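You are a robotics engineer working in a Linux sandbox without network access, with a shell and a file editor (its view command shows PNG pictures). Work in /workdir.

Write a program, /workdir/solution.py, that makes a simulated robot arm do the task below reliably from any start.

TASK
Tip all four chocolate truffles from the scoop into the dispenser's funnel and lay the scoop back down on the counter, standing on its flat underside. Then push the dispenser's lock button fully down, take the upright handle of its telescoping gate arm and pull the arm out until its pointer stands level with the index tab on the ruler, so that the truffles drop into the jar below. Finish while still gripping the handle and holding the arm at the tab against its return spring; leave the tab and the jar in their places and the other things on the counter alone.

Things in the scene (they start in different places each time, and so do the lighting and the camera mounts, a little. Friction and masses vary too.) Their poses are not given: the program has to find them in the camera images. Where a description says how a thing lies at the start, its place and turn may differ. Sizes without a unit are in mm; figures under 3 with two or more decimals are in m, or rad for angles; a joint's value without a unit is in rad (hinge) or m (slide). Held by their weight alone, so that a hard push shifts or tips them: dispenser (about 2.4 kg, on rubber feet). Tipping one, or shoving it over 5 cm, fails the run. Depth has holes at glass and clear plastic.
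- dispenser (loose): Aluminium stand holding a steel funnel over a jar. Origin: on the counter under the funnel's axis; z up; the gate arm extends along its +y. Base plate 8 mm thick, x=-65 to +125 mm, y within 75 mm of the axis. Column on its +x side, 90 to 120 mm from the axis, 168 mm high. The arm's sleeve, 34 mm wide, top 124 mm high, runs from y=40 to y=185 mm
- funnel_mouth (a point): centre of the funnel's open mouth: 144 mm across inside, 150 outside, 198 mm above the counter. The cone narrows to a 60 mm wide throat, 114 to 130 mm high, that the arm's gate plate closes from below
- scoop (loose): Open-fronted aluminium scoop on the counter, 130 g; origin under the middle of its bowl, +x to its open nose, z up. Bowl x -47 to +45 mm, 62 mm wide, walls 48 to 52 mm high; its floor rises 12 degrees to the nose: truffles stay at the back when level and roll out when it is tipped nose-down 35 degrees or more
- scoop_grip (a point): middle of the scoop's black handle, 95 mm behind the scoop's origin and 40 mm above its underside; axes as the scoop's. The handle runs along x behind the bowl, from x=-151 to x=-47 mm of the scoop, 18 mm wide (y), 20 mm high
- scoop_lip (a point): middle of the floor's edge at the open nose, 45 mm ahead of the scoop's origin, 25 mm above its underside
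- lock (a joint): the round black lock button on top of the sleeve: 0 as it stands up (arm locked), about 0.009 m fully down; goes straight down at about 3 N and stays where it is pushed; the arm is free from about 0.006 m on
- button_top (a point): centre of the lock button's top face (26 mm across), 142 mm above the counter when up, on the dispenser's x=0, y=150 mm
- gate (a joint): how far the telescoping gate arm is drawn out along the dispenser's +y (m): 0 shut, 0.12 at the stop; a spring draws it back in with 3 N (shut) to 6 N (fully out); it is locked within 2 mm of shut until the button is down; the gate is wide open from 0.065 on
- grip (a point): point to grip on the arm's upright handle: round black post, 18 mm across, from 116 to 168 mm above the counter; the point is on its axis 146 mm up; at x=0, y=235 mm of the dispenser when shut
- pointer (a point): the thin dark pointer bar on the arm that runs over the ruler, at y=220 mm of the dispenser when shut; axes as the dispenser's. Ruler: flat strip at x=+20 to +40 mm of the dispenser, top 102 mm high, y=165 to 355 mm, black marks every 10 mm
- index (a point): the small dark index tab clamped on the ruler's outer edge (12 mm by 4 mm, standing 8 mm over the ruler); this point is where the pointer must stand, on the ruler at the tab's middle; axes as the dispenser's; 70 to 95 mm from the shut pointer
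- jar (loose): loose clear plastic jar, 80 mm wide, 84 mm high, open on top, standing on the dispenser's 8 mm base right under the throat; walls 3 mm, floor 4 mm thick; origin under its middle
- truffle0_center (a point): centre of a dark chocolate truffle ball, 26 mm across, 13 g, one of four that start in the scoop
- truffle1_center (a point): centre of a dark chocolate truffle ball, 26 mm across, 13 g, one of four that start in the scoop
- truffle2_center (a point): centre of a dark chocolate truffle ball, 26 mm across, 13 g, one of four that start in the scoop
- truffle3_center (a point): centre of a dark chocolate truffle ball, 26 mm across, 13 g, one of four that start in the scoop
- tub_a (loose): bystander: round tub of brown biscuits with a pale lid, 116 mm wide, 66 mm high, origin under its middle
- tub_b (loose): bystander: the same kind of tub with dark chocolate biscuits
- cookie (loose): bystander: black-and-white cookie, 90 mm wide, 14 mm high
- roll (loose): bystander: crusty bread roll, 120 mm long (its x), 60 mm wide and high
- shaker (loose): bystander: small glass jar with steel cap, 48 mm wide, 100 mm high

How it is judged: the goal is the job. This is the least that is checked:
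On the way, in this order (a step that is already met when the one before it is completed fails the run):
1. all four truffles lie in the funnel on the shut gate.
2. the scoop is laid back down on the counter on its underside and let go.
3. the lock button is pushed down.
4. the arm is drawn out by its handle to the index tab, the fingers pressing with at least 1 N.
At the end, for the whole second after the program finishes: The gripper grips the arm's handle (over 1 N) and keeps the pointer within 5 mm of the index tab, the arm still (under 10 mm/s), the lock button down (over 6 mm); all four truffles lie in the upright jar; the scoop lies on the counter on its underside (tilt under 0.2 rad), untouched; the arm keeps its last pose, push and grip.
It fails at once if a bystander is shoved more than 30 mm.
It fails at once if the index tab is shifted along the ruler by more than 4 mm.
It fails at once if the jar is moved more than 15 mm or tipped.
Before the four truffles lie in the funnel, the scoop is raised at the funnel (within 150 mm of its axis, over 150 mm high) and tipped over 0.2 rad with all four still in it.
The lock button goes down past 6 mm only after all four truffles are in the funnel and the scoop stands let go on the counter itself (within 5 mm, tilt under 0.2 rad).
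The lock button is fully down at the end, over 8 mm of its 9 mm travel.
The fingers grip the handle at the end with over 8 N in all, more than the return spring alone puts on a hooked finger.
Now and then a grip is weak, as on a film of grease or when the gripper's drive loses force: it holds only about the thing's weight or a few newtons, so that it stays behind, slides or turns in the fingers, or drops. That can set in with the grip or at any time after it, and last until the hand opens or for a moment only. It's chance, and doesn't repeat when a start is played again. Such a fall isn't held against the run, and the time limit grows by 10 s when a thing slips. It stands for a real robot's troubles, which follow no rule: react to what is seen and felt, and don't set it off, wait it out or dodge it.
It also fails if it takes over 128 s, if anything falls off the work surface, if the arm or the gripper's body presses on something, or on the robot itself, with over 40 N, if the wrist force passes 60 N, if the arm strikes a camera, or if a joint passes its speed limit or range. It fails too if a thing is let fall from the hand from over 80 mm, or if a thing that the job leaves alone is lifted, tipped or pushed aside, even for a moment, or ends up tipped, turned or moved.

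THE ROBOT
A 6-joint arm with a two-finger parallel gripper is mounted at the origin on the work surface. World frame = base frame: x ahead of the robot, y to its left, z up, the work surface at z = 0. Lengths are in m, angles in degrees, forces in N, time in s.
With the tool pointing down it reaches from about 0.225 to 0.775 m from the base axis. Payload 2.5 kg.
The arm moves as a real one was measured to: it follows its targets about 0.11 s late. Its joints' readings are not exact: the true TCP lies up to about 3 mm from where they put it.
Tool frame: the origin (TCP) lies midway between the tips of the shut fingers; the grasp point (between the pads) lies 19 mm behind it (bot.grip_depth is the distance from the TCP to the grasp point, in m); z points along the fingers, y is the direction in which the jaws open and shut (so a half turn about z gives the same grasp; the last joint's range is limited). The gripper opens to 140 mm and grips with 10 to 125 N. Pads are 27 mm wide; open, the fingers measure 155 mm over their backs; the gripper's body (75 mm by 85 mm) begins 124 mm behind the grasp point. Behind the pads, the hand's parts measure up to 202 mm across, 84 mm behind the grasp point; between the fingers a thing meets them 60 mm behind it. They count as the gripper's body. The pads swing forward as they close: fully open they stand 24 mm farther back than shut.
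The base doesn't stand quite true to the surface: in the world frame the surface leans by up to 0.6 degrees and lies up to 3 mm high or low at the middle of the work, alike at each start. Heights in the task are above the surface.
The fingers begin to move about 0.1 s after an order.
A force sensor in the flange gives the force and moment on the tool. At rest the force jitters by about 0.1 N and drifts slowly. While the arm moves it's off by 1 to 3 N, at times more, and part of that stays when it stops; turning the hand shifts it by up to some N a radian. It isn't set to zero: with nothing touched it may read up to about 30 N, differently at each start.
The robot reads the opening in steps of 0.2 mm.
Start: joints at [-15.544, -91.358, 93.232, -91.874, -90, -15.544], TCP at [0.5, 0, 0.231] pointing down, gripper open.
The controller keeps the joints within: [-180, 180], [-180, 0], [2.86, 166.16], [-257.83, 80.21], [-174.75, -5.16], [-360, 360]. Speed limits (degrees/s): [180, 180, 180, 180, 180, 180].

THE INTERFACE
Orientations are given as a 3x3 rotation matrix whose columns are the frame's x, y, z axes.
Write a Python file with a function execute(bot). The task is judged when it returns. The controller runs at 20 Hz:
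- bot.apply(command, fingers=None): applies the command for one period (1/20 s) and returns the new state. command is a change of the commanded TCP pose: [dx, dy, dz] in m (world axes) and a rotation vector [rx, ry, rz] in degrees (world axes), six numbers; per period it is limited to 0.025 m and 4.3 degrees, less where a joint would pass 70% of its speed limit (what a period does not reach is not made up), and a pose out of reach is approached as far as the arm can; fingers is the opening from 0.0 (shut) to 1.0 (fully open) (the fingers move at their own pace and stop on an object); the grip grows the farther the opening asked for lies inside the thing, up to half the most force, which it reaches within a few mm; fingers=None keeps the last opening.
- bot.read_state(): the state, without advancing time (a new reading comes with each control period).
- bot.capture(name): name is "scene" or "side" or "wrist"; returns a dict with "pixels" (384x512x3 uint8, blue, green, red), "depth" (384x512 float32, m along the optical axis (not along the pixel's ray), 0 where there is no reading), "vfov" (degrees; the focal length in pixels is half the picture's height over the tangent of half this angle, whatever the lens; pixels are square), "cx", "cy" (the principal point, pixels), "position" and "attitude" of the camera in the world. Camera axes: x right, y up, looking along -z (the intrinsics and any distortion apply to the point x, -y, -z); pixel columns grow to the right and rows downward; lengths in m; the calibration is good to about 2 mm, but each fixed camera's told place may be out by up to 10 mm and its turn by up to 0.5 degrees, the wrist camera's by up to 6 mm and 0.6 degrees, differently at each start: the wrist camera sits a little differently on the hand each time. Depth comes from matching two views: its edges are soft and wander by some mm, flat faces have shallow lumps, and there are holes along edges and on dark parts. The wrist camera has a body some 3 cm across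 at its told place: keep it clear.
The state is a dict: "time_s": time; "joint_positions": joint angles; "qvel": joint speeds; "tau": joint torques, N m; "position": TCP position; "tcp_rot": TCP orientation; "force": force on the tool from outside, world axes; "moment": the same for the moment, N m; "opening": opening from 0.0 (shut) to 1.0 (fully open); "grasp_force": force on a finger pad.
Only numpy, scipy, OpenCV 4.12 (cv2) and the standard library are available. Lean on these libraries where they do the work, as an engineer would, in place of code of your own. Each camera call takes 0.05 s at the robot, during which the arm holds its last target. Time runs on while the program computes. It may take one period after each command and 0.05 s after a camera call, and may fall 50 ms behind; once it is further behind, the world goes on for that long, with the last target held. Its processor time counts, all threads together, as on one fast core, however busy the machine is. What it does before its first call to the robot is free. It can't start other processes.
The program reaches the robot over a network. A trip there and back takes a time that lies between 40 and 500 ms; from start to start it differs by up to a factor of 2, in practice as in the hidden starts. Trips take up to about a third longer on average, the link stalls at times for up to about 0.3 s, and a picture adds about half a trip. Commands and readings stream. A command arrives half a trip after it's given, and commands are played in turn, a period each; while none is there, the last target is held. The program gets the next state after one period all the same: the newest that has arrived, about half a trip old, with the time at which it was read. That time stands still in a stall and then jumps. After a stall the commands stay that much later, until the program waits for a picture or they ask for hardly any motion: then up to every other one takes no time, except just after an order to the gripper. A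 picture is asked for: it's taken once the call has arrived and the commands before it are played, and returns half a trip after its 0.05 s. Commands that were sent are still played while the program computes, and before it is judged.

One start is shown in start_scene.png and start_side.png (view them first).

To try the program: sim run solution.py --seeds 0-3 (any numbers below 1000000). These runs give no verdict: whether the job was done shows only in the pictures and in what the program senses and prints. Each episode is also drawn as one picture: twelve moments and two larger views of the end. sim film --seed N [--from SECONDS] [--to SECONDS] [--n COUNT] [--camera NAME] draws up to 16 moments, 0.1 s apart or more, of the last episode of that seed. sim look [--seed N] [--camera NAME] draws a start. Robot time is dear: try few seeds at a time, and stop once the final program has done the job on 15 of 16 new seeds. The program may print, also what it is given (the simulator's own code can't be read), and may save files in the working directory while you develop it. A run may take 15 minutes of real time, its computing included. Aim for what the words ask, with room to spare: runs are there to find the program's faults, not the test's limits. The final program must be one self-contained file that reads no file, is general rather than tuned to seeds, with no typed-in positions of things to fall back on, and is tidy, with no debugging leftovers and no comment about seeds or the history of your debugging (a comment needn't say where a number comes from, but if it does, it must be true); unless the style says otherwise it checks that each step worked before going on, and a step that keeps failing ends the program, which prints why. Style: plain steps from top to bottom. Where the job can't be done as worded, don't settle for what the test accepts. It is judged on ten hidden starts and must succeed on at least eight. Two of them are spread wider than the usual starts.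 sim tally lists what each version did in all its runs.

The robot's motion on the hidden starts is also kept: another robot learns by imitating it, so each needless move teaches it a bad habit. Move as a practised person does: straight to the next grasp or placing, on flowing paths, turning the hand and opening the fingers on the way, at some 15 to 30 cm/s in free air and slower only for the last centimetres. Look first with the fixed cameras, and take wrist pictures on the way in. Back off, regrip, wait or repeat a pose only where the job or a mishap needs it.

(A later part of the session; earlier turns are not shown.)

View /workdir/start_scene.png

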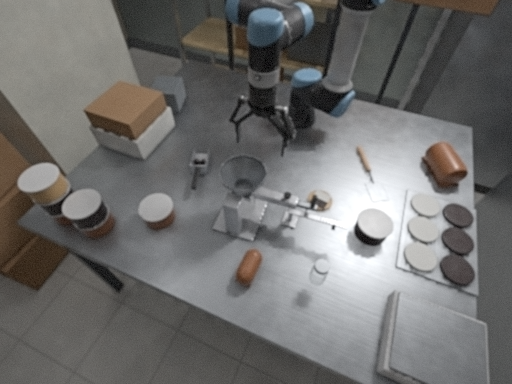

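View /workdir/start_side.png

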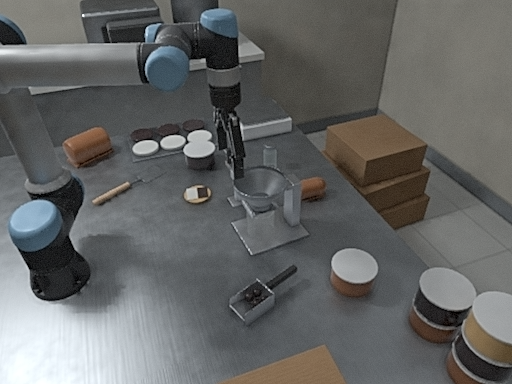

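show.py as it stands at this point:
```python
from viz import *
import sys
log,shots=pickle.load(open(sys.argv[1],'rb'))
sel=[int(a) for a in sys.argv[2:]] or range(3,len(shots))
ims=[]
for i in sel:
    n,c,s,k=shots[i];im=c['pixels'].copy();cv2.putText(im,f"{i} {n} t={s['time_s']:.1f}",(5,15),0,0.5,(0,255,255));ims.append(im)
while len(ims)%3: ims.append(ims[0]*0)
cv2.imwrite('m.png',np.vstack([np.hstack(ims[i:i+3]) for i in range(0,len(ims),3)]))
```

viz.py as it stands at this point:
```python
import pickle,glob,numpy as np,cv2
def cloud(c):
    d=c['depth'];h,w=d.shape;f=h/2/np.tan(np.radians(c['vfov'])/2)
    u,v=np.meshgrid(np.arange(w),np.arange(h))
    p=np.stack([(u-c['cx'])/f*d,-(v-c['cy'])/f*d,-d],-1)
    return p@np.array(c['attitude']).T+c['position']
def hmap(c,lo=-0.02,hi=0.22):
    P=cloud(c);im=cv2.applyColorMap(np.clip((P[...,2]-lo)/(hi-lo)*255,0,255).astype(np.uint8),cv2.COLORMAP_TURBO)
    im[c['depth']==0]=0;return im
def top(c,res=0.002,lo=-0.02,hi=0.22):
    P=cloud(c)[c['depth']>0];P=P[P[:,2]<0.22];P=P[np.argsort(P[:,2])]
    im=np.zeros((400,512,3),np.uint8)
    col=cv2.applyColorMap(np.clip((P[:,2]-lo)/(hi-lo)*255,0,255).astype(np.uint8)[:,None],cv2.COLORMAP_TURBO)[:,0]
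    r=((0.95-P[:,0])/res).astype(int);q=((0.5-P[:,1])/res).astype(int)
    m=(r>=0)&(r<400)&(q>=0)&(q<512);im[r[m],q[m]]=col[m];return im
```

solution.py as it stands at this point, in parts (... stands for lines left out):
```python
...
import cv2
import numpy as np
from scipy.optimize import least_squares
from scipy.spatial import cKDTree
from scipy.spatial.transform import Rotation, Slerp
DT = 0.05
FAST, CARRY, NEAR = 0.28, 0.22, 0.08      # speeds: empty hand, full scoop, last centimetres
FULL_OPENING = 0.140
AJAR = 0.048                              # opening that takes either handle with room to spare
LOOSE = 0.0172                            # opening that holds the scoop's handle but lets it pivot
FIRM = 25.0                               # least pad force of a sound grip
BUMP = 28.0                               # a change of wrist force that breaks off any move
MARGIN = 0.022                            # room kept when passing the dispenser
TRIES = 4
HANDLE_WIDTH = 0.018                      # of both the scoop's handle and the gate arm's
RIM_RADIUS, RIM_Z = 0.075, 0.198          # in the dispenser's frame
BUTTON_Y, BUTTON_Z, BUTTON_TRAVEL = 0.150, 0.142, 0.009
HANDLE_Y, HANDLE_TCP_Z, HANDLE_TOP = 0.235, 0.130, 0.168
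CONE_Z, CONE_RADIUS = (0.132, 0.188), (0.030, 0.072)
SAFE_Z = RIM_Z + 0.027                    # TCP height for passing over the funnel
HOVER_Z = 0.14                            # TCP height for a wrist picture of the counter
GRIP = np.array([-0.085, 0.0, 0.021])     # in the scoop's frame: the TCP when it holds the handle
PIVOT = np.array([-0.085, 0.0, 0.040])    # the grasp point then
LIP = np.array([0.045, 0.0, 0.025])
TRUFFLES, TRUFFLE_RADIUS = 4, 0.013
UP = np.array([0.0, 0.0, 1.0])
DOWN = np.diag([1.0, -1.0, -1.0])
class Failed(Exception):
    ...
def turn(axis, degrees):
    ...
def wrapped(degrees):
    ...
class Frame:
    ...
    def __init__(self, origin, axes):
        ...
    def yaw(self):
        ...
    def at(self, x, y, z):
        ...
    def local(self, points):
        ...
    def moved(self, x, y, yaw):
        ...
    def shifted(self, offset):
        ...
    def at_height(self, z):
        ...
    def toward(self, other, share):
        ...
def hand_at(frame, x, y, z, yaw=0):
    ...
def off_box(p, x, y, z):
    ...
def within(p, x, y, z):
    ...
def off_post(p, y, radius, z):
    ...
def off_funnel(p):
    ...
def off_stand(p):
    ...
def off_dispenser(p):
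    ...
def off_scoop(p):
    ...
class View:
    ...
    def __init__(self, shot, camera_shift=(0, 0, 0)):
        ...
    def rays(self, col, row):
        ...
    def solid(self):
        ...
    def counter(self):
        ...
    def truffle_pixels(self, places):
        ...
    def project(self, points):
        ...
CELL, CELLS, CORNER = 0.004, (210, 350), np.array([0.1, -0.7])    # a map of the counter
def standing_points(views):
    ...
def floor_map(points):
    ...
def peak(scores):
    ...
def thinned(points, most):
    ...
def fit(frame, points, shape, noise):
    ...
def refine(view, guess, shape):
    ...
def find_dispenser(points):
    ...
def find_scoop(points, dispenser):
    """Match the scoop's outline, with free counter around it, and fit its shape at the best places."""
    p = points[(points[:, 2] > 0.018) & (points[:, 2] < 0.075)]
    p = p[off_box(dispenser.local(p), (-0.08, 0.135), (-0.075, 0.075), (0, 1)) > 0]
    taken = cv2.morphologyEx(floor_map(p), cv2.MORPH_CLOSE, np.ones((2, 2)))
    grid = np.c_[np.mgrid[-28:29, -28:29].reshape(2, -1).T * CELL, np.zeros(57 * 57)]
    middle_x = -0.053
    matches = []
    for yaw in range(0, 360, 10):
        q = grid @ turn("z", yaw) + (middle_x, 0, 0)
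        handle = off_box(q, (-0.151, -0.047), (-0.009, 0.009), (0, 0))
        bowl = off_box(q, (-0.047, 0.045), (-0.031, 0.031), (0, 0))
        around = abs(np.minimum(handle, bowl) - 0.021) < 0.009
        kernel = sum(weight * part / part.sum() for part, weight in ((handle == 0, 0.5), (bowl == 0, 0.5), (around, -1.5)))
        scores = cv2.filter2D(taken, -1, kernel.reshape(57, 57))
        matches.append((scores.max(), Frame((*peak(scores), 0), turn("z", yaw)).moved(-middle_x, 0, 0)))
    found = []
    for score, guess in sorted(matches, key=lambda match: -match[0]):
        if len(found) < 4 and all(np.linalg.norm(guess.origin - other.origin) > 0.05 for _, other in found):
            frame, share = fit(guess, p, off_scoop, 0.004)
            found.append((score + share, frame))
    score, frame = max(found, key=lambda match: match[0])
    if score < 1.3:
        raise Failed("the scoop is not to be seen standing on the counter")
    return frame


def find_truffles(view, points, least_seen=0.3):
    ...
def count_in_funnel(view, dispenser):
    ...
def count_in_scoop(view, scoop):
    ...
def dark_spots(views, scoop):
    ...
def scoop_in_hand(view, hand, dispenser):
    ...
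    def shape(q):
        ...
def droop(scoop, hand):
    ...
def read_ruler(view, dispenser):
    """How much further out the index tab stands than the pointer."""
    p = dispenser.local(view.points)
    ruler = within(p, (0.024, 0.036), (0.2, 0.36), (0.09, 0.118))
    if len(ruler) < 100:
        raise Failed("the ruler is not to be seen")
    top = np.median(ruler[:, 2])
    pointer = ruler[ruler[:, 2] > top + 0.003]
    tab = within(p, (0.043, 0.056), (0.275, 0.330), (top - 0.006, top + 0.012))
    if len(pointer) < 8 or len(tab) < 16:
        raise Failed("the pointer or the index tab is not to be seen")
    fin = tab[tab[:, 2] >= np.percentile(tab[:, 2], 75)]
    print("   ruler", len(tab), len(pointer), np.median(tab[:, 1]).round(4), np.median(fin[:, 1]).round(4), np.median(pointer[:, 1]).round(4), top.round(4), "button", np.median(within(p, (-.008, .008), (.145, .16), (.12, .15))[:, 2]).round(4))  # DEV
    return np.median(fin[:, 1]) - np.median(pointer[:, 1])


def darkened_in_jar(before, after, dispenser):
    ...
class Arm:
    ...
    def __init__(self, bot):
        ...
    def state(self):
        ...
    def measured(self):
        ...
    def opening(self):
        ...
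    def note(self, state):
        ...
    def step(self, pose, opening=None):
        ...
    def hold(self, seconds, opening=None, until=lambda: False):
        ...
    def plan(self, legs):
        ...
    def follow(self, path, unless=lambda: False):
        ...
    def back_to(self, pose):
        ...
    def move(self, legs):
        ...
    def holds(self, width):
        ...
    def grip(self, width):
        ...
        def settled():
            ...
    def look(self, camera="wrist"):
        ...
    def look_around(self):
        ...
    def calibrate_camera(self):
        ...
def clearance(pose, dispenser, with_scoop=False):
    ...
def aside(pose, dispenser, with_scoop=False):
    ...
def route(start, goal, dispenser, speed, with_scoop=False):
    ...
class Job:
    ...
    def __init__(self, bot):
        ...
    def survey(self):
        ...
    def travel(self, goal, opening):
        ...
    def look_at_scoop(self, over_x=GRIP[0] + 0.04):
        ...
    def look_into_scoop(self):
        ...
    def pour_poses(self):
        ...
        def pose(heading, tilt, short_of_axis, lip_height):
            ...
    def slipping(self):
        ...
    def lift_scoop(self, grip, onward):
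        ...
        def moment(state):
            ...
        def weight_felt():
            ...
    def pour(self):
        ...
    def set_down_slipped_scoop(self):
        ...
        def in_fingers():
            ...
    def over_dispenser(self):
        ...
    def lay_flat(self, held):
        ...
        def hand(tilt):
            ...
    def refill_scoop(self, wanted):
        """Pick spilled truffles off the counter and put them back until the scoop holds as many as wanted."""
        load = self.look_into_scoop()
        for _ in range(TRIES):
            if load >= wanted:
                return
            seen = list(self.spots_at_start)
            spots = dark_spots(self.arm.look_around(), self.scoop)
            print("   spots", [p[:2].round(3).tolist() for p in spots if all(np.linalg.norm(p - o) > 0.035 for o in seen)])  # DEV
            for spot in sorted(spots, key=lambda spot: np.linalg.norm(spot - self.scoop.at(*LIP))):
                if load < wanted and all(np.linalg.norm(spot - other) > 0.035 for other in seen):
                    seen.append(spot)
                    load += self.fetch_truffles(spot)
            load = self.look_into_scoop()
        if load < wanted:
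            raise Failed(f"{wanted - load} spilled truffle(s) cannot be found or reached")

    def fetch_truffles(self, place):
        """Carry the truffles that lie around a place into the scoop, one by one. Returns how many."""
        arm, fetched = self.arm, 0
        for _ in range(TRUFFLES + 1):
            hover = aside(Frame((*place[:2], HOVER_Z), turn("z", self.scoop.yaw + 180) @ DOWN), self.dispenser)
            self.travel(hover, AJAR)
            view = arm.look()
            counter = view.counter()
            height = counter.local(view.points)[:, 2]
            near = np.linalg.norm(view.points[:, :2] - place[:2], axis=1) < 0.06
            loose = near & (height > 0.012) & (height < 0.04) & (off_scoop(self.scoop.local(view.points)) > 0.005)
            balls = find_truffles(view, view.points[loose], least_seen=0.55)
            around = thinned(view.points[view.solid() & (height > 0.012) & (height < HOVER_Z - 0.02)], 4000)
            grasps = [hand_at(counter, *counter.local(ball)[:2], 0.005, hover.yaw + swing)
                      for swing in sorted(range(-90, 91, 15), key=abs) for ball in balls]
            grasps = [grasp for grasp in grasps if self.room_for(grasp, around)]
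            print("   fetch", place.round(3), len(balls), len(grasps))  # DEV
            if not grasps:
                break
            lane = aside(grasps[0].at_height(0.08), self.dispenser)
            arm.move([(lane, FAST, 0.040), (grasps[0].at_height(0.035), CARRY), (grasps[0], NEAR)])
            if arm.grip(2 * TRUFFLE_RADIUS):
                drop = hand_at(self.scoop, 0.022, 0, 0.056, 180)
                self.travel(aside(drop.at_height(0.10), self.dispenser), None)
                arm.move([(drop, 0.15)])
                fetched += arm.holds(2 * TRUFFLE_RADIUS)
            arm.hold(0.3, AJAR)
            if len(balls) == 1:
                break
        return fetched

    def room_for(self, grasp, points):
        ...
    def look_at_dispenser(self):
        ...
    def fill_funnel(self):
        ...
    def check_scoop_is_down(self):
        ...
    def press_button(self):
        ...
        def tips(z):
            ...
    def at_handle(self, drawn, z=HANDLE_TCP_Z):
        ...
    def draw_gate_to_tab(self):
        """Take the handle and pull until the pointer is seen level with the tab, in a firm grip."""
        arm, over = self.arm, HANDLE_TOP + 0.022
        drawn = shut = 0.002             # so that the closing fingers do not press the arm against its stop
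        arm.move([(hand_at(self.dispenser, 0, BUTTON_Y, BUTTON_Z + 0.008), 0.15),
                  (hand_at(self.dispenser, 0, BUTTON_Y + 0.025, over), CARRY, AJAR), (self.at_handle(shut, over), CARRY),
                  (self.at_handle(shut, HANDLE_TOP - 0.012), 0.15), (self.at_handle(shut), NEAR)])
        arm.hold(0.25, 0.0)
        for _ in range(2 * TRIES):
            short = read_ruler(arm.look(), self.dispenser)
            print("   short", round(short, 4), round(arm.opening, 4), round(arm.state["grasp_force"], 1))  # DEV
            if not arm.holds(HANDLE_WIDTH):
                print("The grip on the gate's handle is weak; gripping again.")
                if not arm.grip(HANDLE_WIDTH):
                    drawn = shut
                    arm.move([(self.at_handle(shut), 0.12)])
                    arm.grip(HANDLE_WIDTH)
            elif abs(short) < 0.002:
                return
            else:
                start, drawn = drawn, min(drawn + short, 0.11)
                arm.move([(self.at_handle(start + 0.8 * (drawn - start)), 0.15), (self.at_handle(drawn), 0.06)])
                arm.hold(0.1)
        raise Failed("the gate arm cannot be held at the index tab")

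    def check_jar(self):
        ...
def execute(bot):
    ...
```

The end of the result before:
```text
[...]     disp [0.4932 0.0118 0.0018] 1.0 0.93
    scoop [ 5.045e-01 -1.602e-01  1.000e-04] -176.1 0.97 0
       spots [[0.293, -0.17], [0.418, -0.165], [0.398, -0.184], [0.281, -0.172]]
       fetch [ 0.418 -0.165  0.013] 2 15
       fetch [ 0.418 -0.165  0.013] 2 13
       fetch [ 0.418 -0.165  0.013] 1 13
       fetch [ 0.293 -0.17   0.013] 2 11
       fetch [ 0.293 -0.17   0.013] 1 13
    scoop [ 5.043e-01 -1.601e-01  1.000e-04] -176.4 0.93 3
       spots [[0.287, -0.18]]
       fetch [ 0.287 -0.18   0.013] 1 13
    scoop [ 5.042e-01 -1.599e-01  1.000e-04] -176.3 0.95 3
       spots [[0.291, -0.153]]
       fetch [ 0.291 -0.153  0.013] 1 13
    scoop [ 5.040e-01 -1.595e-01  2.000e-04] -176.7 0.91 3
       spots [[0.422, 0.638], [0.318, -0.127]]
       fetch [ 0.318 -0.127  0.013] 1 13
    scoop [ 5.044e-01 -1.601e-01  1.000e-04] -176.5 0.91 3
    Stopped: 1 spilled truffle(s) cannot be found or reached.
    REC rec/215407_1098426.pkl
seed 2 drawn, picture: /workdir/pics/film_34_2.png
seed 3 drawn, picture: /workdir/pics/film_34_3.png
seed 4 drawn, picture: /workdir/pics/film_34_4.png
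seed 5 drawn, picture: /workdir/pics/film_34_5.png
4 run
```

```bash
cd /workdir; python3 - <<'E'
import pickle,cv2,numpy as np
log,shots=pickle.load(open('rec/215407_1098426.pkl','rb'))
print([(i,s[0],round(s[2]['time_s'],1)) for i,s in enumerate(shots)])
for (c,f,s),(c0,f0,s0) in zip(log[1:],log):
    if (s['grasp_force']>5)!=(s0['grasp_force']>5): print(round(s['time_s'],2),s['position'].round(3),round(s['opening']*140,1),round(s['grasp_force']))
E
```

```text
[(0, 'scene', 0.3), (1, 'side', 0.6), (2, 'wrist', 1.3), (3, 'wrist', 3.1), (4, 'wrist', 9.9), (5, 'wrist', 10.4), (6, 'wrist', 13.2), (7, 'scene', 13.6), (8, 'side', 14.0), (9, 'scene', 21.1), (10, 'side', 21.5), (11, 'wrist', 23.9), (12, 'wrist', 26.1), (13, 'scene', 26.6), (14, 'side', 27.0), (15, 'wrist', 28.1), (16, 'wrist', 33.3), (17, 'wrist', 38.5), (18, 'wrist', 44.8), (19, 'wrist', 51.5), (20, 'wrist', 57.0), (21, 'scene', 57.5), (22, 'side', 57.9), (23, 'wrist', 59.5), (24, 'wrist', 64.9), (25, 'scene', 65.4), (26, 'side', 65.8), (27, 'wrist', 67.7), (28, 'wrist', 73.7), (29, 'scene', 74.2), (30, 'side', 74.6), (31, 'wrist', 76.5), (32, 'wrist', 82.5)]
29.82 [ 0.393 -0.194  0.005] 22.6 37
30.18 [ 0.393 -0.194  0.005] 25.6 1
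35.03 [ 0.393 -0.194  0.005] 22.6 37
37.33 [ 0.482 -0.162  0.056] 26.7 0
40.17 [ 0.411 -0.162  0.005] 22.6 37
43.17 [ 0.482 -0.162  0.056] 26.7 0
47.12 [ 0.281 -0.159  0.005] 22.6 37
49.92 [ 0.482 -0.162  0.056] 26.7 0
53.22 [ 0.287 -0.188  0.004] 22.6 37
55.97 [ 0.482 -0.162  0.056] 32.9 0
61.21 [ 0.289 -0.174  0.004] 22.6 37
63.86 [ 0.482 -0.162  0.056] 26.7 0
69.42 [ 0.294 -0.155  0.005] 22.6 37
72.67 [ 0.482 -0.162  0.056] 26.7 0
78.19 [ 0.321 -0.129  0.005] 22.6 37
81.44 [ 0.482 -0.161  0.056] 28.7 0
```

```bash
cd /workdir; sim film --seed 5 --from 63.5 --to 65.1 --n 12 --camera wrist; python3 show.py rec/215407_1098426.pkl 15 20 24 28 32 22
```

View /workdir/m.png

```text
picture: /workdir/pics/part_1_5.png
```

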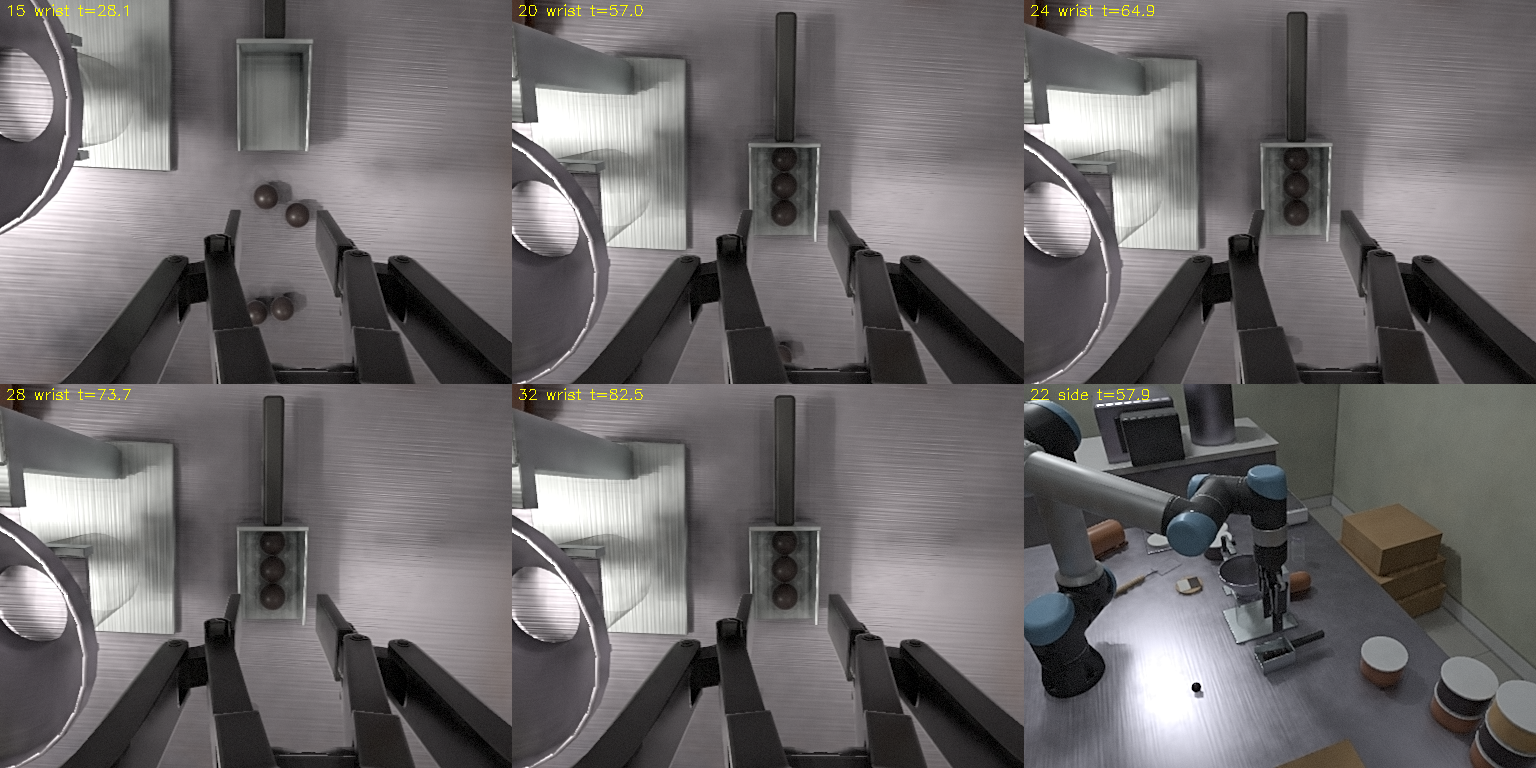

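```bash
cd /workdir; python3 - <<'E'
s=open('solution.py').read()
def rep(a,b,n=1):
    global s
    assert s.count(a)>=1,a
    s=s.replace(a,b)
rep("load += self.fetch_truffles(spot)","load = self.fetch_truffles(spot, load)")
rep('''    def fetch_truffles(self, place):
        """Carry the truffles that lie around a place into the scoop, one by one. Returns how many."""
        arm, fetched = self.arm, 0''','''    def fetch_truffles(self, place, load):
        """Carry the truffles that lie around a place into the scoop, left and right by turns. Gives its new load."""
        arm = self.arm''')
rep("hand_at(self.scoop, 0.022, 0, 0.056, 180)","hand_at(self.scoop, 0.022, 0.012 * (-1) ** load, 0.056, 180)")
rep("fetched += arm.holds(2 * TRUFFLE_RADIUS)","load += int(arm.holds(2 * TRUFFLE_RADIUS))")
rep("return fetched","return load")
rep("arm.hold(0.25, 0.0)","arm.hold(0.3, 0.0)")
rep("abs(short) < 0.002:","abs(short) < 0.0025:")
rep('''                start, drawn = drawn, min(drawn + short, 0.11)
''','''                start, drawn = drawn, min(drawn + 1.02 * short, 0.11)       # the hand yields a little to the spring
''')
rep('''np.median(within(p, (-.008, .008), (.145, .16), (.12, .15))[:, 2]).round(4))''','''(lambda b: (np.median(b) - top).round(4) if len(b) else None)(within(p, (-.008, .008), (.145, .16), (.12, .15))[:, 2]))''')
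open('solution.py','w').write(s)
E
mkdir -p inj2; mv rec/* inj2/; cat solution.py rec.txt > dev.py
sim run dev.py --seeds 100-111 | grep -v "ball"
```

```text
seed 100: ran (29.85 s, 0.93 s of it while the program computed)
  peaks (forces smoothed over 0.04 s; joint_speed as a share of its limit): {'wrist_N': 10.78, 'joint_speed': 0.49}
  printed:
    survey [ 0.5111 -0.0013  0.    ] -5.8 [0.5135 0.0007 0.0015] 0.98 [ 0.4661 -0.2337  0.    ] -170.1
    scoop [ 0.4704 -0.2315 -0.0006] -171.2 0.98 4
       in hand 611 633 (np.float64(2.9), array([-0.0857,  0.    ,  0.0354]))
    The grip on the scoop gave; setting it down.
       at 10.4083 [ 0.645 -0.093  0.262] [63.0, 63.0, 63.0, 63.0, 63.0, 60.2]
       in hand 595 634 (np.float64(4.2), array([-0.0845,  0.    ,  0.0414]))
    disp [0.5137 0.0013 0.0021] -4.64 0.93
    scoop again 0.9232
    pressed 0.1313 [0.0002 0.1502 0.1328] 7.1
       ruler 253 81 0.3063 0.3076 0.2219 0.1024 button 0.0304
       short 0.0857 0.0153 60.8
       ruler 231 98 0.3095 0.3088 0.3088 0.1027 button None
       short -0.0 0.0153 61.4
    jar 6.07 61.363214838556814
    Done: the truffles are in the jar and the gate arm is held at the tab.
    REC rec/215526_1123162.pkl
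seed 101: ran (26.07 s, 0.59 s of it while the program computed)
  peaks (forces smoothed over 0.04 s; joint_speed as a share of its limit): {'wrist_N': 11.98, 'joint_speed': 0.49}
  printed:
    survey [ 0.5146 -0.0276  0.    ] 7.4 [ 0.5137 -0.0236  0.0038] 0.98 [ 0.5256 -0.3669  0.    ] 178.8
    scoop [ 0.524  -0.3638  0.0011] 178.6 0.98 4
       in hand 595 629 (np.float64(2.4), array([-0.0848, -0.    ,  0.0362]))
    disp [ 0.5151 -0.0231  0.0042] 8.71 0.92
    scoop again 0.9170013386880856
    pressed 0.1288 [0.0002 0.1501 0.1303] 7.1
       ruler 247 90 0.3124 0.3141 0.2215 0.1019 button 0.0305
       short 0.0926 0.0151 60.8
       ruler 290 84 0.316 0.3152 0.3158 0.102 button None
       short -0.0006 0.0151 61.0
    jar 1.18 61.04824645095505
    Stopped: the gate is held open, but no truffles are seen in the jar.
    REC rec/215505_1123881.pkl
seed 102: ran (24.72 s, 0.62 s of it while the program computed)
  peaks (forces smoothed over 0.04 s; joint_speed as a share of its limit): {'wrist_N': 10.85, 'joint_speed': 0.52}
  printed:
    survey [0.5217 0.0192 0.    ] 1.7 [0.5235 0.0272 0.0025] 0.98 [ 0.4801 -0.2118  0.    ] -140.6
    scoop [ 0.4802 -0.2031  0.0006] -141.9 0.98 4
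       in hand 594 616 (np.float64(0.6), array([-0.0854,  0.    ,  0.0391]))
    disp [0.5252 0.0275 0.0036] 1.72 0.93
    scoop again 0.9244186046511628
    pressed 0.1304 [0.0002 0.1502 0.1319] 7.3
       ruler 272 94 0.3135 0.3149 0.2218 0.1026 button 0.0304
       short 0.0931 0.0153 60.8
       ruler 258 86 0.3169 0.3161 0.3161 0.1031 button None
       short 0.0 0.0153 61.3
    jar 1.02 61.31658367278476
    Stopped: the gate is held open, but no truffles are seen in the jar.
    REC rec/215503_1118898.pkl
seed 103: ran (2.77 s, 0.32 s of it while the program computed)
  peaks (forces smoothed over 0.04 s; joint_speed as a share of its limit): {'wrist_N': 0.03, 'joint_speed': 0.0}
  printed:
    Stopped: the scoop is not to be seen standing on the counter.
    REC rec/215463_1087880.pkl
seed 104: ran (26.65 s, 0.75 s of it while the program computed)
  peaks (forces smoothed over 0.04 s; joint_speed as a share of its limit): {'wrist_N': 12.18, 'joint_speed': 0.53}
  printed:
    survey [ 0.5272 -0.0647  0.    ] -3.9 [ 0.5331 -0.0688  0.0031] 0.99 [ 0.4517 -0.2524  0.    ] -154.6
    scoop [ 0.4604 -0.258   0.0008] -154.3 0.98 4
       in hand 617 637 (np.float64(0.9), array([-0.0863,  0.    ,  0.0392]))
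    disp [ 0.5334 -0.0689  0.0035] -2.47 0.92
    scoop again 0.9265905383360522
    pressed 0.1295 [0.0002 0.1502 0.1312] 7.6
       ruler 269 89 0.305 0.3064 0.2218 0.1027 button 0.0304
       short 0.0846 0.0153 60.8
       ruler 247 84 0.3086 0.308 0.3074 0.1031 button None
       short 0.0006 0.0153 61.6
    jar 1.67 61.61445540958084
    Done: the truffles are in the jar and the gate arm is held at the tab.
    REC rec/215517_1117959.pkl
seed 105: ran (25.12 s, 0.62 s of it while the program computed)
  peaks (forces smoothed over 0.04 s; joint_speed as a share of its limit): {'wrist_N': 12.29, 'joint_speed': 0.39}
  printed:
    survey [ 0.6268 -0.0853  0.    ] 5.7 [ 0.6308 -0.0777  0.0014] 0.97 [ 0.5546 -0.277   0.    ] 171.0
    scoop [ 5.569e-01 -2.717e-01 -4.000e-04] 171.2 0.96 4
       in hand 579 615 (np.float64(2.3), array([-0.0853, -0.    ,  0.0363]))
    disp [ 0.6315 -0.0794  0.0014] 6.78 0.92
    scoop again 0.8992673992673993
    pressed 0.131 [0.0002 0.1501 0.1328] 7.2
       ruler 278 90 0.3044 0.3056 0.2218 0.1027 button 0.0305
       short 0.0838 0.0153 60.8
       ruler 290 97 0.3074 0.3063 0.3067 0.1026 button None
       short -0.0005 0.0153 60.9
    jar 5.72 60.89776161141344
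    Done: the truffles are in the jar and the gate arm is held at the tab.
    REC rec/215561_1092711.pkl
seed 106: ran (24.21 s, 0.67 s of it while the program computed)
  peaks (forces smoothed over 0.04 s; joint_speed as a share of its limit): {'wrist_N': 9.88, 'joint_speed': 0.51}
  printed:
    survey [ 0.5324 -0.0219  0.    ] 4.2 [ 0.5324 -0.0189  0.0025] 0.97 [ 0.4645 -0.2899  0.    ] -159.1
    scoop [ 4.620e-01 -2.893e-01  2.000e-04] -159.0 0.98 4
       in hand 578 608 (np.float64(2.0), array([-0.0845,  0.    ,  0.0371]))
    disp [ 0.5326 -0.0189  0.002 ] 5.16 0.92
    scoop again 0.9203980099502488
    pressed 0.1303 [0.0002 0.15   0.1317] 7.1
       ruler 282 97 0.2967 0.2982 0.222 0.1017 button 0.0305
       short 0.0762 0.0153 60.8
       ruler 244 87 0.2994 0.2992 0.2992 0.1014 button 0.0241
       short 0.0 0.0153 60.9
    jar 6.05 60.93469957122579
    Done: the truffles are in the jar and the gate arm is held at the tab.
    REC rec/215556_1083725.pkl
seed 107: ran (24.71 s, 0.66 s of it while the program computed)
  peaks (forces smoothed over 0.04 s; joint_speed as a share of its limit): {'wrist_N': 13.12, 'joint_speed': 0.41}
  printed:
    survey [ 0.6656 -0.0605  0.    ] 10.7 [ 0.6665 -0.058   0.0022] 0.97 [ 0.4402 -0.1842  0.    ] 159.8
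    scoop [ 4.436e-01 -1.877e-01 -3.000e-04] 159.9 0.98 4
       in hand 584 629 (np.float64(1.7), array([-0.0856, -0.    ,  0.038 ]))
    disp [ 0.6668 -0.0596  0.0012] 11.8 0.93
    scoop again 0.8953687821612349
    pressed 0.1307 [0.0002 0.1501 0.1326] 7.5
       ruler 247 81 0.2934 0.2946 0.2216 0.1026 button 0.0306
       short 0.073 0.0153 60.8
       ruler 224 83 0.296 0.2955 0.2955 0.1024 button 0.0301
       short -0.0001 0.0153 61.0
    jar 2.76 60.95616138540208
    Done: the truffles are in the jar and the gate arm is held at the tab.
    REC rec/215570_1113907.pkl
seed 108: ran (22.53 s, 0.61 s of it while the program computed)
  peaks (forces smoothed over 0.04 s; joint_speed as a share of its limit): {'wrist_N': 9.8, 'joint_speed': 0.51}
  printed:
    survey [ 0.4934 -0.0786  0.    ] 3.3 [ 0.492  -0.0778  0.001 ] 0.97 [ 0.5678 -0.2266  0.    ] 176.3
    scoop [ 5.683e-01 -2.272e-01  2.000e-04] 175.8 0.97 4
       in hand 591 614 (np.float64(2.4), array([-0.0852, -0.    ,  0.0365]))
    disp [ 0.4919 -0.0781  0.0011] 2.55 0.91
    scoop again 0.9017543859649123
    pressed 0.1316 [1.000e-04 1.501e-01 1.328e-01] 7.6
       ruler 283 84 0.3002 0.3015 0.2213 0.103 button 0.0306
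       short 0.0802 0.0153 60.8
       ruler 257 82 0.3032 0.3029 0.3029 0.1031 button 0.0278
       short 0.0 0.0153 61.0
    jar 4.74 60.95311615749097
    Done: the truffles are in the jar and the gate arm is held at the tab.
    REC rec/215574_1102487.pkl
seed 109: ran (26.02 s, 0.6 s of it while the program computed)
  peaks (forces smoothed over 0.04 s; joint_speed as a share of its limit): {'wrist_N': 12.78, 'joint_speed': 0.48}
  printed:
    survey [0.4534 0.0394 0.    ] 1.2 [0.4553 0.0298 0.0026] 0.97 [ 0.4395 -0.202   0.    ] -154.8
    scoop [ 0.4426 -0.2097  0.0008] -155.9 0.98 4
       in hand 575 609 (np.float64(1.6), array([-0.0856,  0.    ,  0.0379]))
    disp [0.4554 0.0302 0.0041] 1.95 0.93
    scoop again 0.9010416666666666
    pressed 0.1297 [1.000e-04 1.502e-01 1.314e-01] 7.2
       ruler 242 126 0.3036 0.3043 0.2217 0.1027 button 0.0305
       short 0.0826 0.0153 60.8
       ruler 246 119 0.3061 0.3051 0.3057 0.1032 button None
       short -0.0006 0.0153 61.6
    jar 2.09 61.62102751693965
    Done: the truffles are in the jar and the gate arm is held at the tab.
    REC rec/215611_1107540.pkl
seed 110: ran (26.13 s, 0.55 s of it while the program computed)
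  peaks (forces smoothed over 0.04 s; joint_speed as a share of its limit): {'wrist_N': 13.3, 'joint_speed': 0.43}
  printed:
    survey [ 0.5656 -0.0075  0.    ] 4.5 [ 0.5673 -0.0011  0.0028] 0.98 [ 0.588  -0.2597  0.    ] -170.8
    scoop [ 5.870e-01 -2.483e-01  5.000e-04] -171.7 0.97 4
       in hand 626 658 (np.float64(2.4), array([-0.0855,  0.    ,  0.0366]))
    disp [ 0.568  -0.001   0.0027] 6.07 0.95
    scoop again 0.9063670411985019
    pressed 0.13 [0.0002 0.1502 0.1319] 7.5
       ruler 243 103 0.292 0.2928 0.2211 0.1023 button 0.0304
       short 0.0717 0.0153 60.8
       ruler 260 107 0.2943 0.2935 0.2942 0.1024 button 0.03
       short -0.0007 0.0153 61.3
    jar 3.24 61.30690512014553
    Done: the truffles are in the jar and the gate arm is held at the tab.
    REC rec/215614_1085264.pkl
seed 111: ran (24.4 s, 0.57 s of it while the program computed)
  peaks (forces smoothed over 0.04 s; joint_speed as a share of its limit): {'wrist_N': 11.9, 'joint_speed': 0.45}
  printed:
    survey [ 0.4842 -0.0385  0.    ] 9.5 [ 0.4824 -0.0334  0.0024] 0.98 [ 0.5402 -0.2884  0.    ] 152.8
    scoop [ 5.367e-01 -2.849e-01  4.000e-04] 152.7 0.98 4
       in hand 608 642 (np.float64(1.7), array([-0.0853, -0.    ,  0.0382]))
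    disp [ 0.4839 -0.0322  0.0026] 10.16 0.93
    scoop again 0.9114114114114115
    pressed 0.13 [0.0002 0.1501 0.1314] 7.1
       ruler 248 104 0.2956 0.2968 0.2214 0.1023 button 0.0304
       short 0.0754 0.0153 60.8
       ruler 287 95 0.298 0.2969 0.2979 0.1023 button 0.0243
       short -0.001 0.0153 61.2
    jar 0.72 61.153390493709594
    Stopped: the gate is held open, but no truffles are seen in the jar.
    REC rec/215620_1099125.pkl
seed 100 drawn, picture: /workdir/pics/film_46_100.png
seed 101 drawn, picture: /workdir/pics/film_46_101.png
seed 102 drawn, picture: /workdir/pics/film_46_102.png
seed 104 drawn, picture: /workdir/pics/film_46_104.png
seed 105 drawn, picture: /workdir/pics/film_46_105.png
seed 106 drawn, picture: /workdir/pics/film_46_106.png
seed 107 drawn, picture: /workdir/pics/film_46_107.png
seed 108 drawn, picture: /workdir/pics/film_46_108.png
seed 109 drawn, picture: /workdir/pics/film_46_109.png
seed 110 drawn, picture: /workdir/pics/film_46_110.png
seed 111 drawn, picture: /workdir/pics/film_46_111.png
12 run
```

```bash
cd /workdir; python3 - <<'E'
import pickle,cv2,numpy as np
from viz import *
rows=[]
for f in ['215505_1123881','215503_1118898','215620_1099125','215517_1117959']:
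    log,shots=pickle.load(open(f'rec/{f}.pkl','rb'))
    sd=[s[1]['pixels'] for s in shots if s[0]=='side']
    rows.append(np.vstack([cv2.resize(a[140:270,180:330],None,fx=2.6,fy=2.6) for a in sd[-2:]]))
cv2.imwrite('m.png',np.hstack(rows))
log,shots=pickle.load(open('rec/215463_1087880.pkl','rb'))
cv2.imwrite('v0.png',np.vstack([np.hstack([g(s[1]) for s in shots[:2]]) for g in (lambda c:c['pixels'],hmap,top)]))
log,shots=pickle.load(open('rec/215526_1123162.pkl','rb'))
for c,f,s in log:
    if 10.1<s['time_s']<12: print(round(s['time_s'],2),s['position'].round(3),round(s['opening']*140,2),round(s['grasp_force'],2),(s['moment']@s['tcp_rot']).round(3))
E
```

View /workdir/m.png

View /workdir/v0.png

View /workdir/pics/film_46_111.png

```text
10.11 [ 0.629 -0.081  0.286] 15.6 62.99 [ 0.026 -0.892 -0.105]
10.16 [ 0.633 -0.083  0.283] 15.6 62.99 [ 0.027 -0.764 -0.095]
10.21 [ 0.636 -0.085  0.279] 15.6 62.99 [ 0.02  -0.649 -0.099]
10.26 [ 0.638 -0.087  0.275] 15.6 62.98 [ 0.009 -0.522 -0.113]
10.31 [ 0.641 -0.089  0.271] 15.6 62.98 [ 0.015 -0.407 -0.106]
10.36 [ 0.643 -0.091  0.266] 15.6 62.99 [ 0.076 -0.354 -0.108]
10.41 [ 0.645 -0.093  0.262] 15.6 60.16 [ 0.073 -0.184 -0.117]
10.84 [ 0.629 -0.127  0.247] 15.44 61.97 [-0.107  0.25  -0.129]
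10.89 [ 0.629 -0.127  0.247] 15.44 61.97 [-0.067  0.252 -0.128]
10.94 [ 0.628 -0.127  0.247] 15.44 61.97 [-0.054  0.249 -0.131]
10.99 [ 0.628 -0.127  0.247] 15.44 61.97 [-0.047  0.258 -0.131]
11.04 [ 0.628 -0.127  0.247] 15.44 61.97 [-0.039  0.256 -0.121]
11.09 [ 0.628 -0.127  0.247] 15.44 61.97 [-0.047  0.255 -0.13 ]
11.14 [ 0.628 -0.127  0.247] 15.44 61.97 [-0.044  0.257 -0.123]
11.19 [ 0.628 -0.127  0.248] 15.44 61.97 [-0.043  0.257 -0.127]
11.24 [ 0.628 -0.127  0.25 ] 15.44 61.97 [-0.051  0.27  -0.13 ]
11.29 [ 0.628 -0.127  0.252] 15.44 61.98 [-0.055  0.264 -0.132]
11.34 [ 0.628 -0.127  0.256] 15.44 61.98 [-0.04   0.27  -0.127]
11.39 [ 0.628 -0.127  0.261] 15.44 61.98 [-0.048  0.272 -0.138]
11.44 [ 0.628 -0.127  0.267] 15.44 61.98 [-0.052  0.273 -0.134]
11.49 [ 0.628 -0.127  0.274] 15.44 61.98 [-0.042  0.272 -0.133]
11.54 [ 0.628 -0.127  0.282] 15.44 61.98 [-0.037  0.278 -0.133]
11.59 [ 0.628 -0.127  0.289] 15.44 61.98 [-0.047  0.271 -0.137]
11.64 [ 0.629 -0.127  0.297] 15.44 61.98 [-0.04   0.276 -0.133]
11.69 [ 0.629 -0.127  0.304] 15.44 61.98 [-0.046  0.274 -0.133]
11.74 [ 0.628 -0.127  0.311] 15.44 61.98 [-0.041  0.276 -0.135]
11.79 [ 0.628 -0.127  0.318] 15.44 61.98 [-0.038  0.273 -0.128]
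11.84 [ 0.628 -0.127  0.325] 15.44 61.98 [ 0.007  0.284 -0.134]
11.89 [ 0.628 -0.128  0.331] 15.44 61.98 [ 0.034  0.289 -0.137]
11.94 [ 0.626 -0.13   0.337] 15.44 61.98 [ 0.063  0.285 -0.127]
11.99 [ 0.624 -0.132  0.341] 15.44 61.98 [ 0.072  0.296 -0.132]
```

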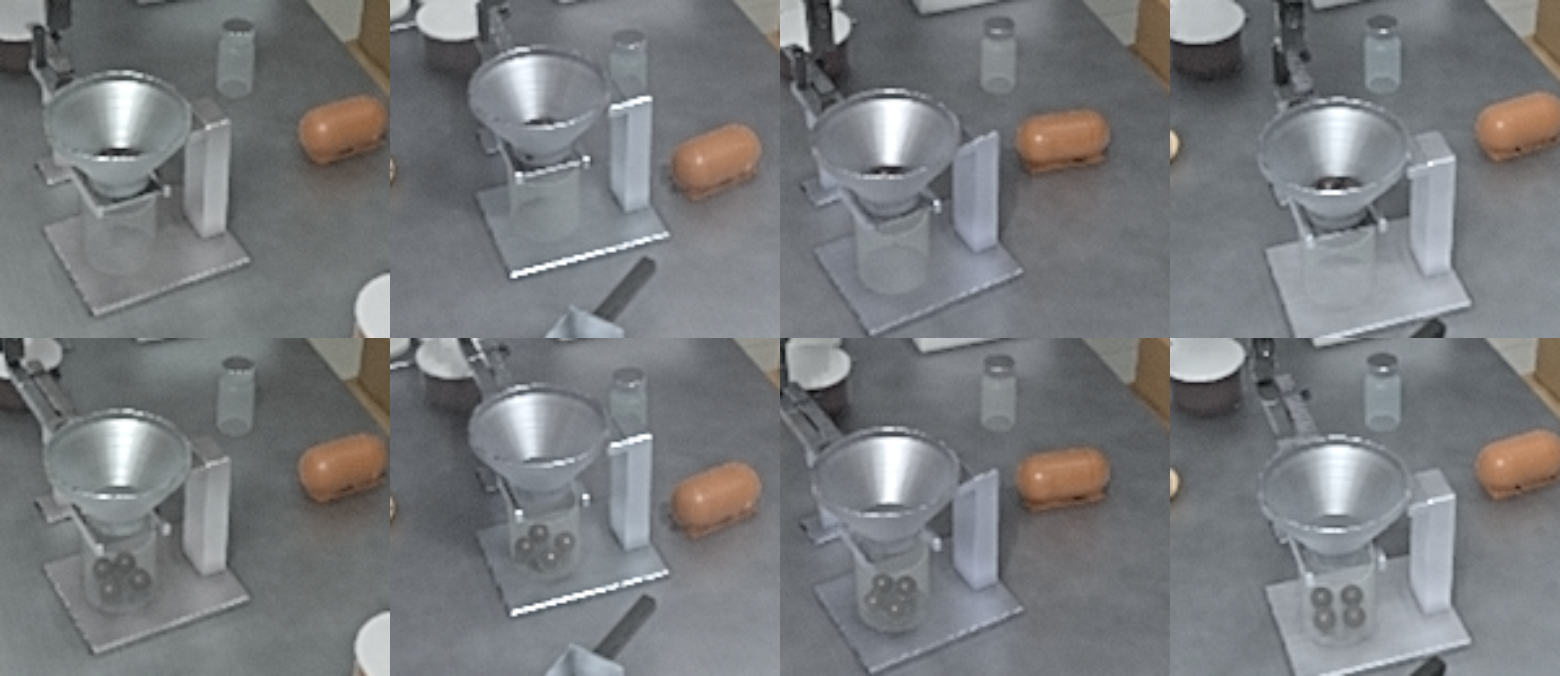

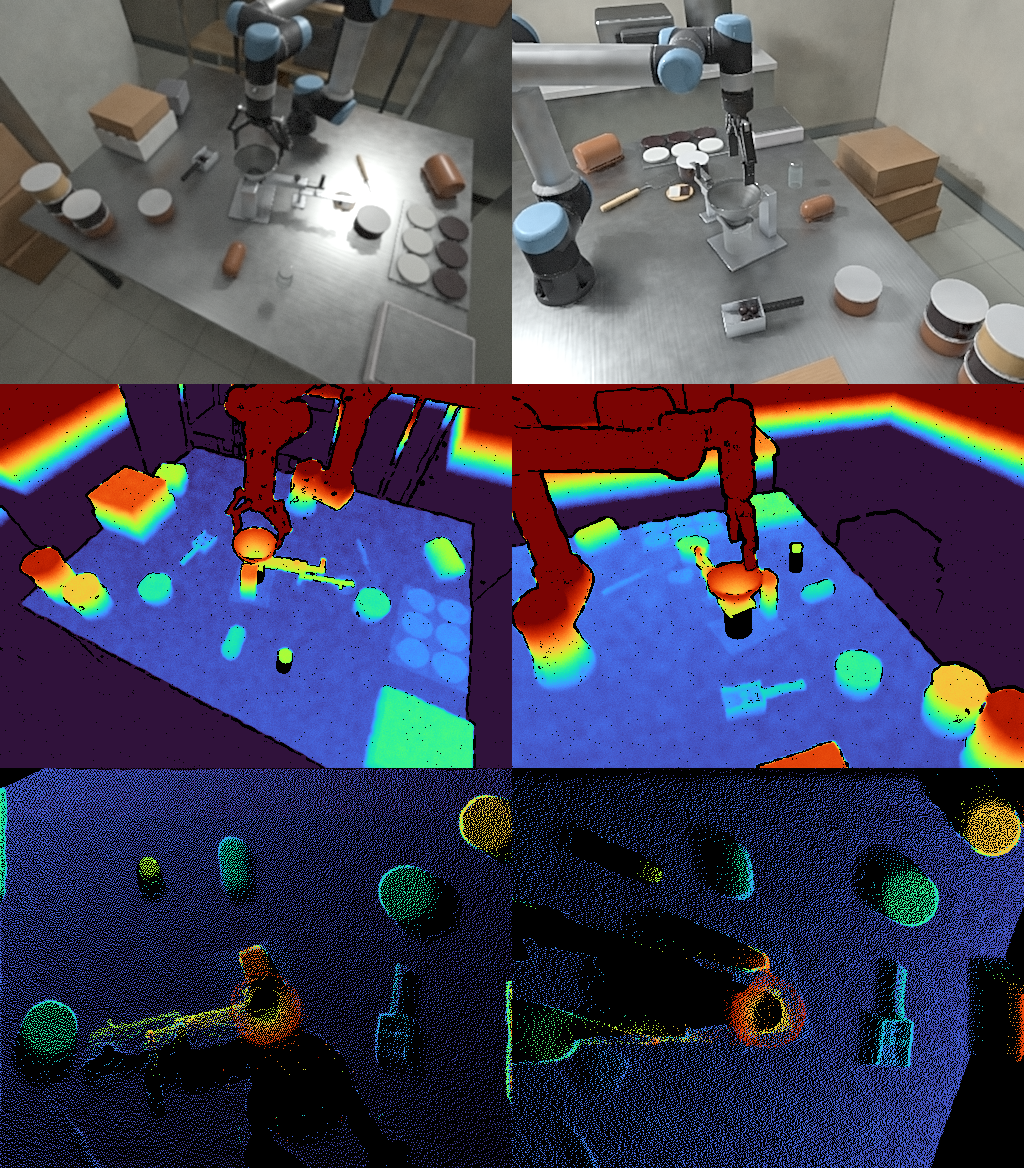

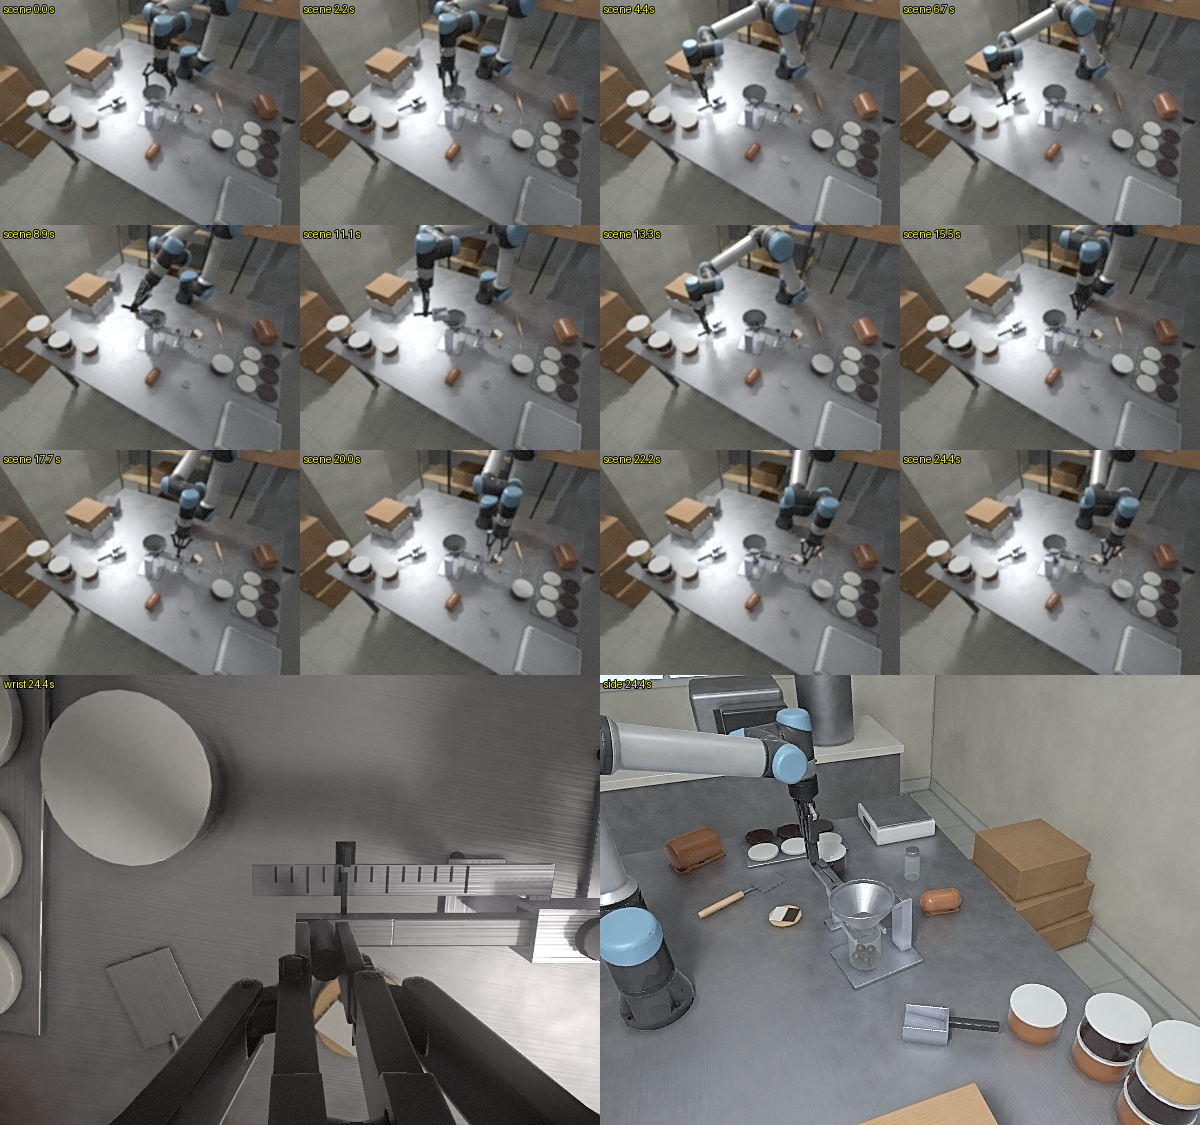

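```bash
cd /workdir; mkdir -p nat1; mv rec/* nat1/; cat > t10.py <<'E'
import re,pickle,glob,sys,numpy as np
src=open('solution.py').read().replace("    score, frame = max(found, key=lambda match: match[0])","    print([(round(float(a),2),f.origin[:2].round(2).tolist(),int(f.yaw)) for a,f in sorted(found,key=lambda m:-m[0])])\n    score, frame = max(found, key=lambda match: match[0])")
exec(src)
import time
def starts():
    for f in sorted(glob.glob('nat*/*')+glob.glob('nom/*')):
        log,shots=pickle.load(open(f,'rb'));yield f,shots
for f,shots in starts():
    t=time.time()
    P=standing_points([View(s[1]) for s in shots[:2]]);D=find_dispenser(P);print(f[-11:-4],D.origin[:2].round(3),round(D.yaw),end=' ')
    try: find_scoop(P,D)
    except Failed as e: print(e)
E
python3 t10.py
```

```text
1087880 [ 0.462 -0.012] 12 [(1.15, [0.81, 0.03], -3), (1.14, [0.7, 0.05], 172), (1.06, [0.82, 0.03], 0), (1.05, [0.69, 0.01], -163)]
the scoop is not to be seen standing on the counter
1118898 [0.522 0.019] 2 [(1.9, [0.48, -0.21], -140), (1.23, [0.31, 0.57], -81), (1.14, [0.53, -0.15], 57), (1.09, [0.75, 0.04], 10)]
1123881 [ 0.515 -0.028] 7 [(1.83, [0.53, -0.37], 178), (1.22, [0.53, 0.58], -101), (1.08, [0.86, 0.1], 26), (1.04, [0.53, 0.68], 101)]
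1117959 [ 0.527 -0.065] -4 [(1.76, [0.45, -0.25], -154), (1.15, [0.31, 0.57], 173), (1.09, [0.81, 0.1], 178), (1.09, [0.88, 0.11], 19)]
1123162 [ 0.511 -0.001] -6 [(1.9, [0.47, -0.23], -170), (1.15, [0.79, 0.11], 36), (1.14, [0.73, 0.08], -165), (0.97, [0.18, 0.56], -7)]
1083725 [ 0.532 -0.022] 4 [(1.81, [0.46, -0.29], -159), (1.18, [0.53, 0.68], 100), (1.12, [0.8, 0.16], 38), (1.04, [0.75, 0.14], -175)]
1092711 [ 0.627 -0.085] 6 [(1.74, [0.55, -0.28], 170), (1.29, [0.31, 0.58], 107), (1.09, [0.75, 0.1], -169), (1.02, [0.82, 0.13], 36)]
1113907 [ 0.666 -0.061] 11 [(1.75, [0.44, -0.18], 159), (1.12, [0.77, 0.09], -176), (1.05, [0.84, 0.07], -32), (0.99, [0.11, 0.59], -159)]
1102487 [ 0.493 -0.079] 3 [(1.69, [0.57, -0.23], 176), (1.17, [0.77, 0.13], 132), (1.1, [0.81, 0.07], -48), (1.06, [0.07, 0.54], -148)]
1107540 [0.453 0.039] 1 [(1.89, [0.44, -0.2], -154), (1.24, [0.31, 0.58], -82), (1.22, [0.31, 0.64], 82), (1.07, [0.84, 0.11], 3)]
1085264 [ 0.566 -0.007] 4 [(1.81, [0.59, -0.26], -170), (1.2, [0.63, -0.24], 31), (1.2, [0.32, 0.57], -81), (1.09, [0.81, 0.07], -4)]
1099125 [ 0.484 -0.039] 10 [(1.79, [0.54, -0.29], 152), (1.21, [0.31, 0.57], -82), (1.16, [0.76, 0.09], -4), (1.02, [0.09, 0.52], -135)]
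1098426 [0.493 0.009] 0 [(1.69, [0.49, -0.16], -176), (1.15, [0.72, 0.11], -2), (1.03, [0.66, 0.11], 159), (1.03, [0.23, 0.64], 33)]
1105874 [0.491 0.012] -4 [(1.88, [0.49, -0.17], 178), (1.19, [0.31, 0.57], -80), (1.15, [0.42, 0.57], -98), (1.13, [0.74, 0.09], -176)]
1108219 [ 0.55  -0.032] -2 [(1.81, [0.52, -0.2], -178), (1.1, [0.53, 0.68], 99), (1.1, [0.74, 0.08], -151), (1.08, [0.8, 0.1], 5)]
1108740 [ 0.468 -0.15 ] 7 [(1.77, [0.47, -0.3], -179), (1.17, [0.53, 0.57], -100), (1.11, [0.32, 0.58], -81), (1.11, [0.81, 0.13], 23)]
1083441 [0.588 0.004] 0 [(1.74, [0.45, -0.3], 156), (1.27, [0.3, 0.65], 82), (1.11, [0.7, 0.12], -168), (0.96, [0.78, 0.15], 6)]
1092766 [ 0.595 -0.134] 3 [(1.75, [0.44, -0.31], 162), (1.16, [0.53, 0.68], 101), (1.08, [0.76, 0.14], 167), (1.08, [0.32, 0.68], 80)]
1125871 [ 0.451 -0.064] 11 [(1.75, [0.49, -0.25], 166), (1.21, [0.33, 0.58], 71), (1.16, [0.76, 0.06], -171), (1.15, [0.58, -0.28], -33)]
1095323 [ 0.519 -0.009] 12 [(1.77, [0.54, -0.23], 179), (1.1, [0.31, 0.68], 78), (1.09, [0.79, 0.06], -16), (1.04, [0.06, 0.55], -146)]
```

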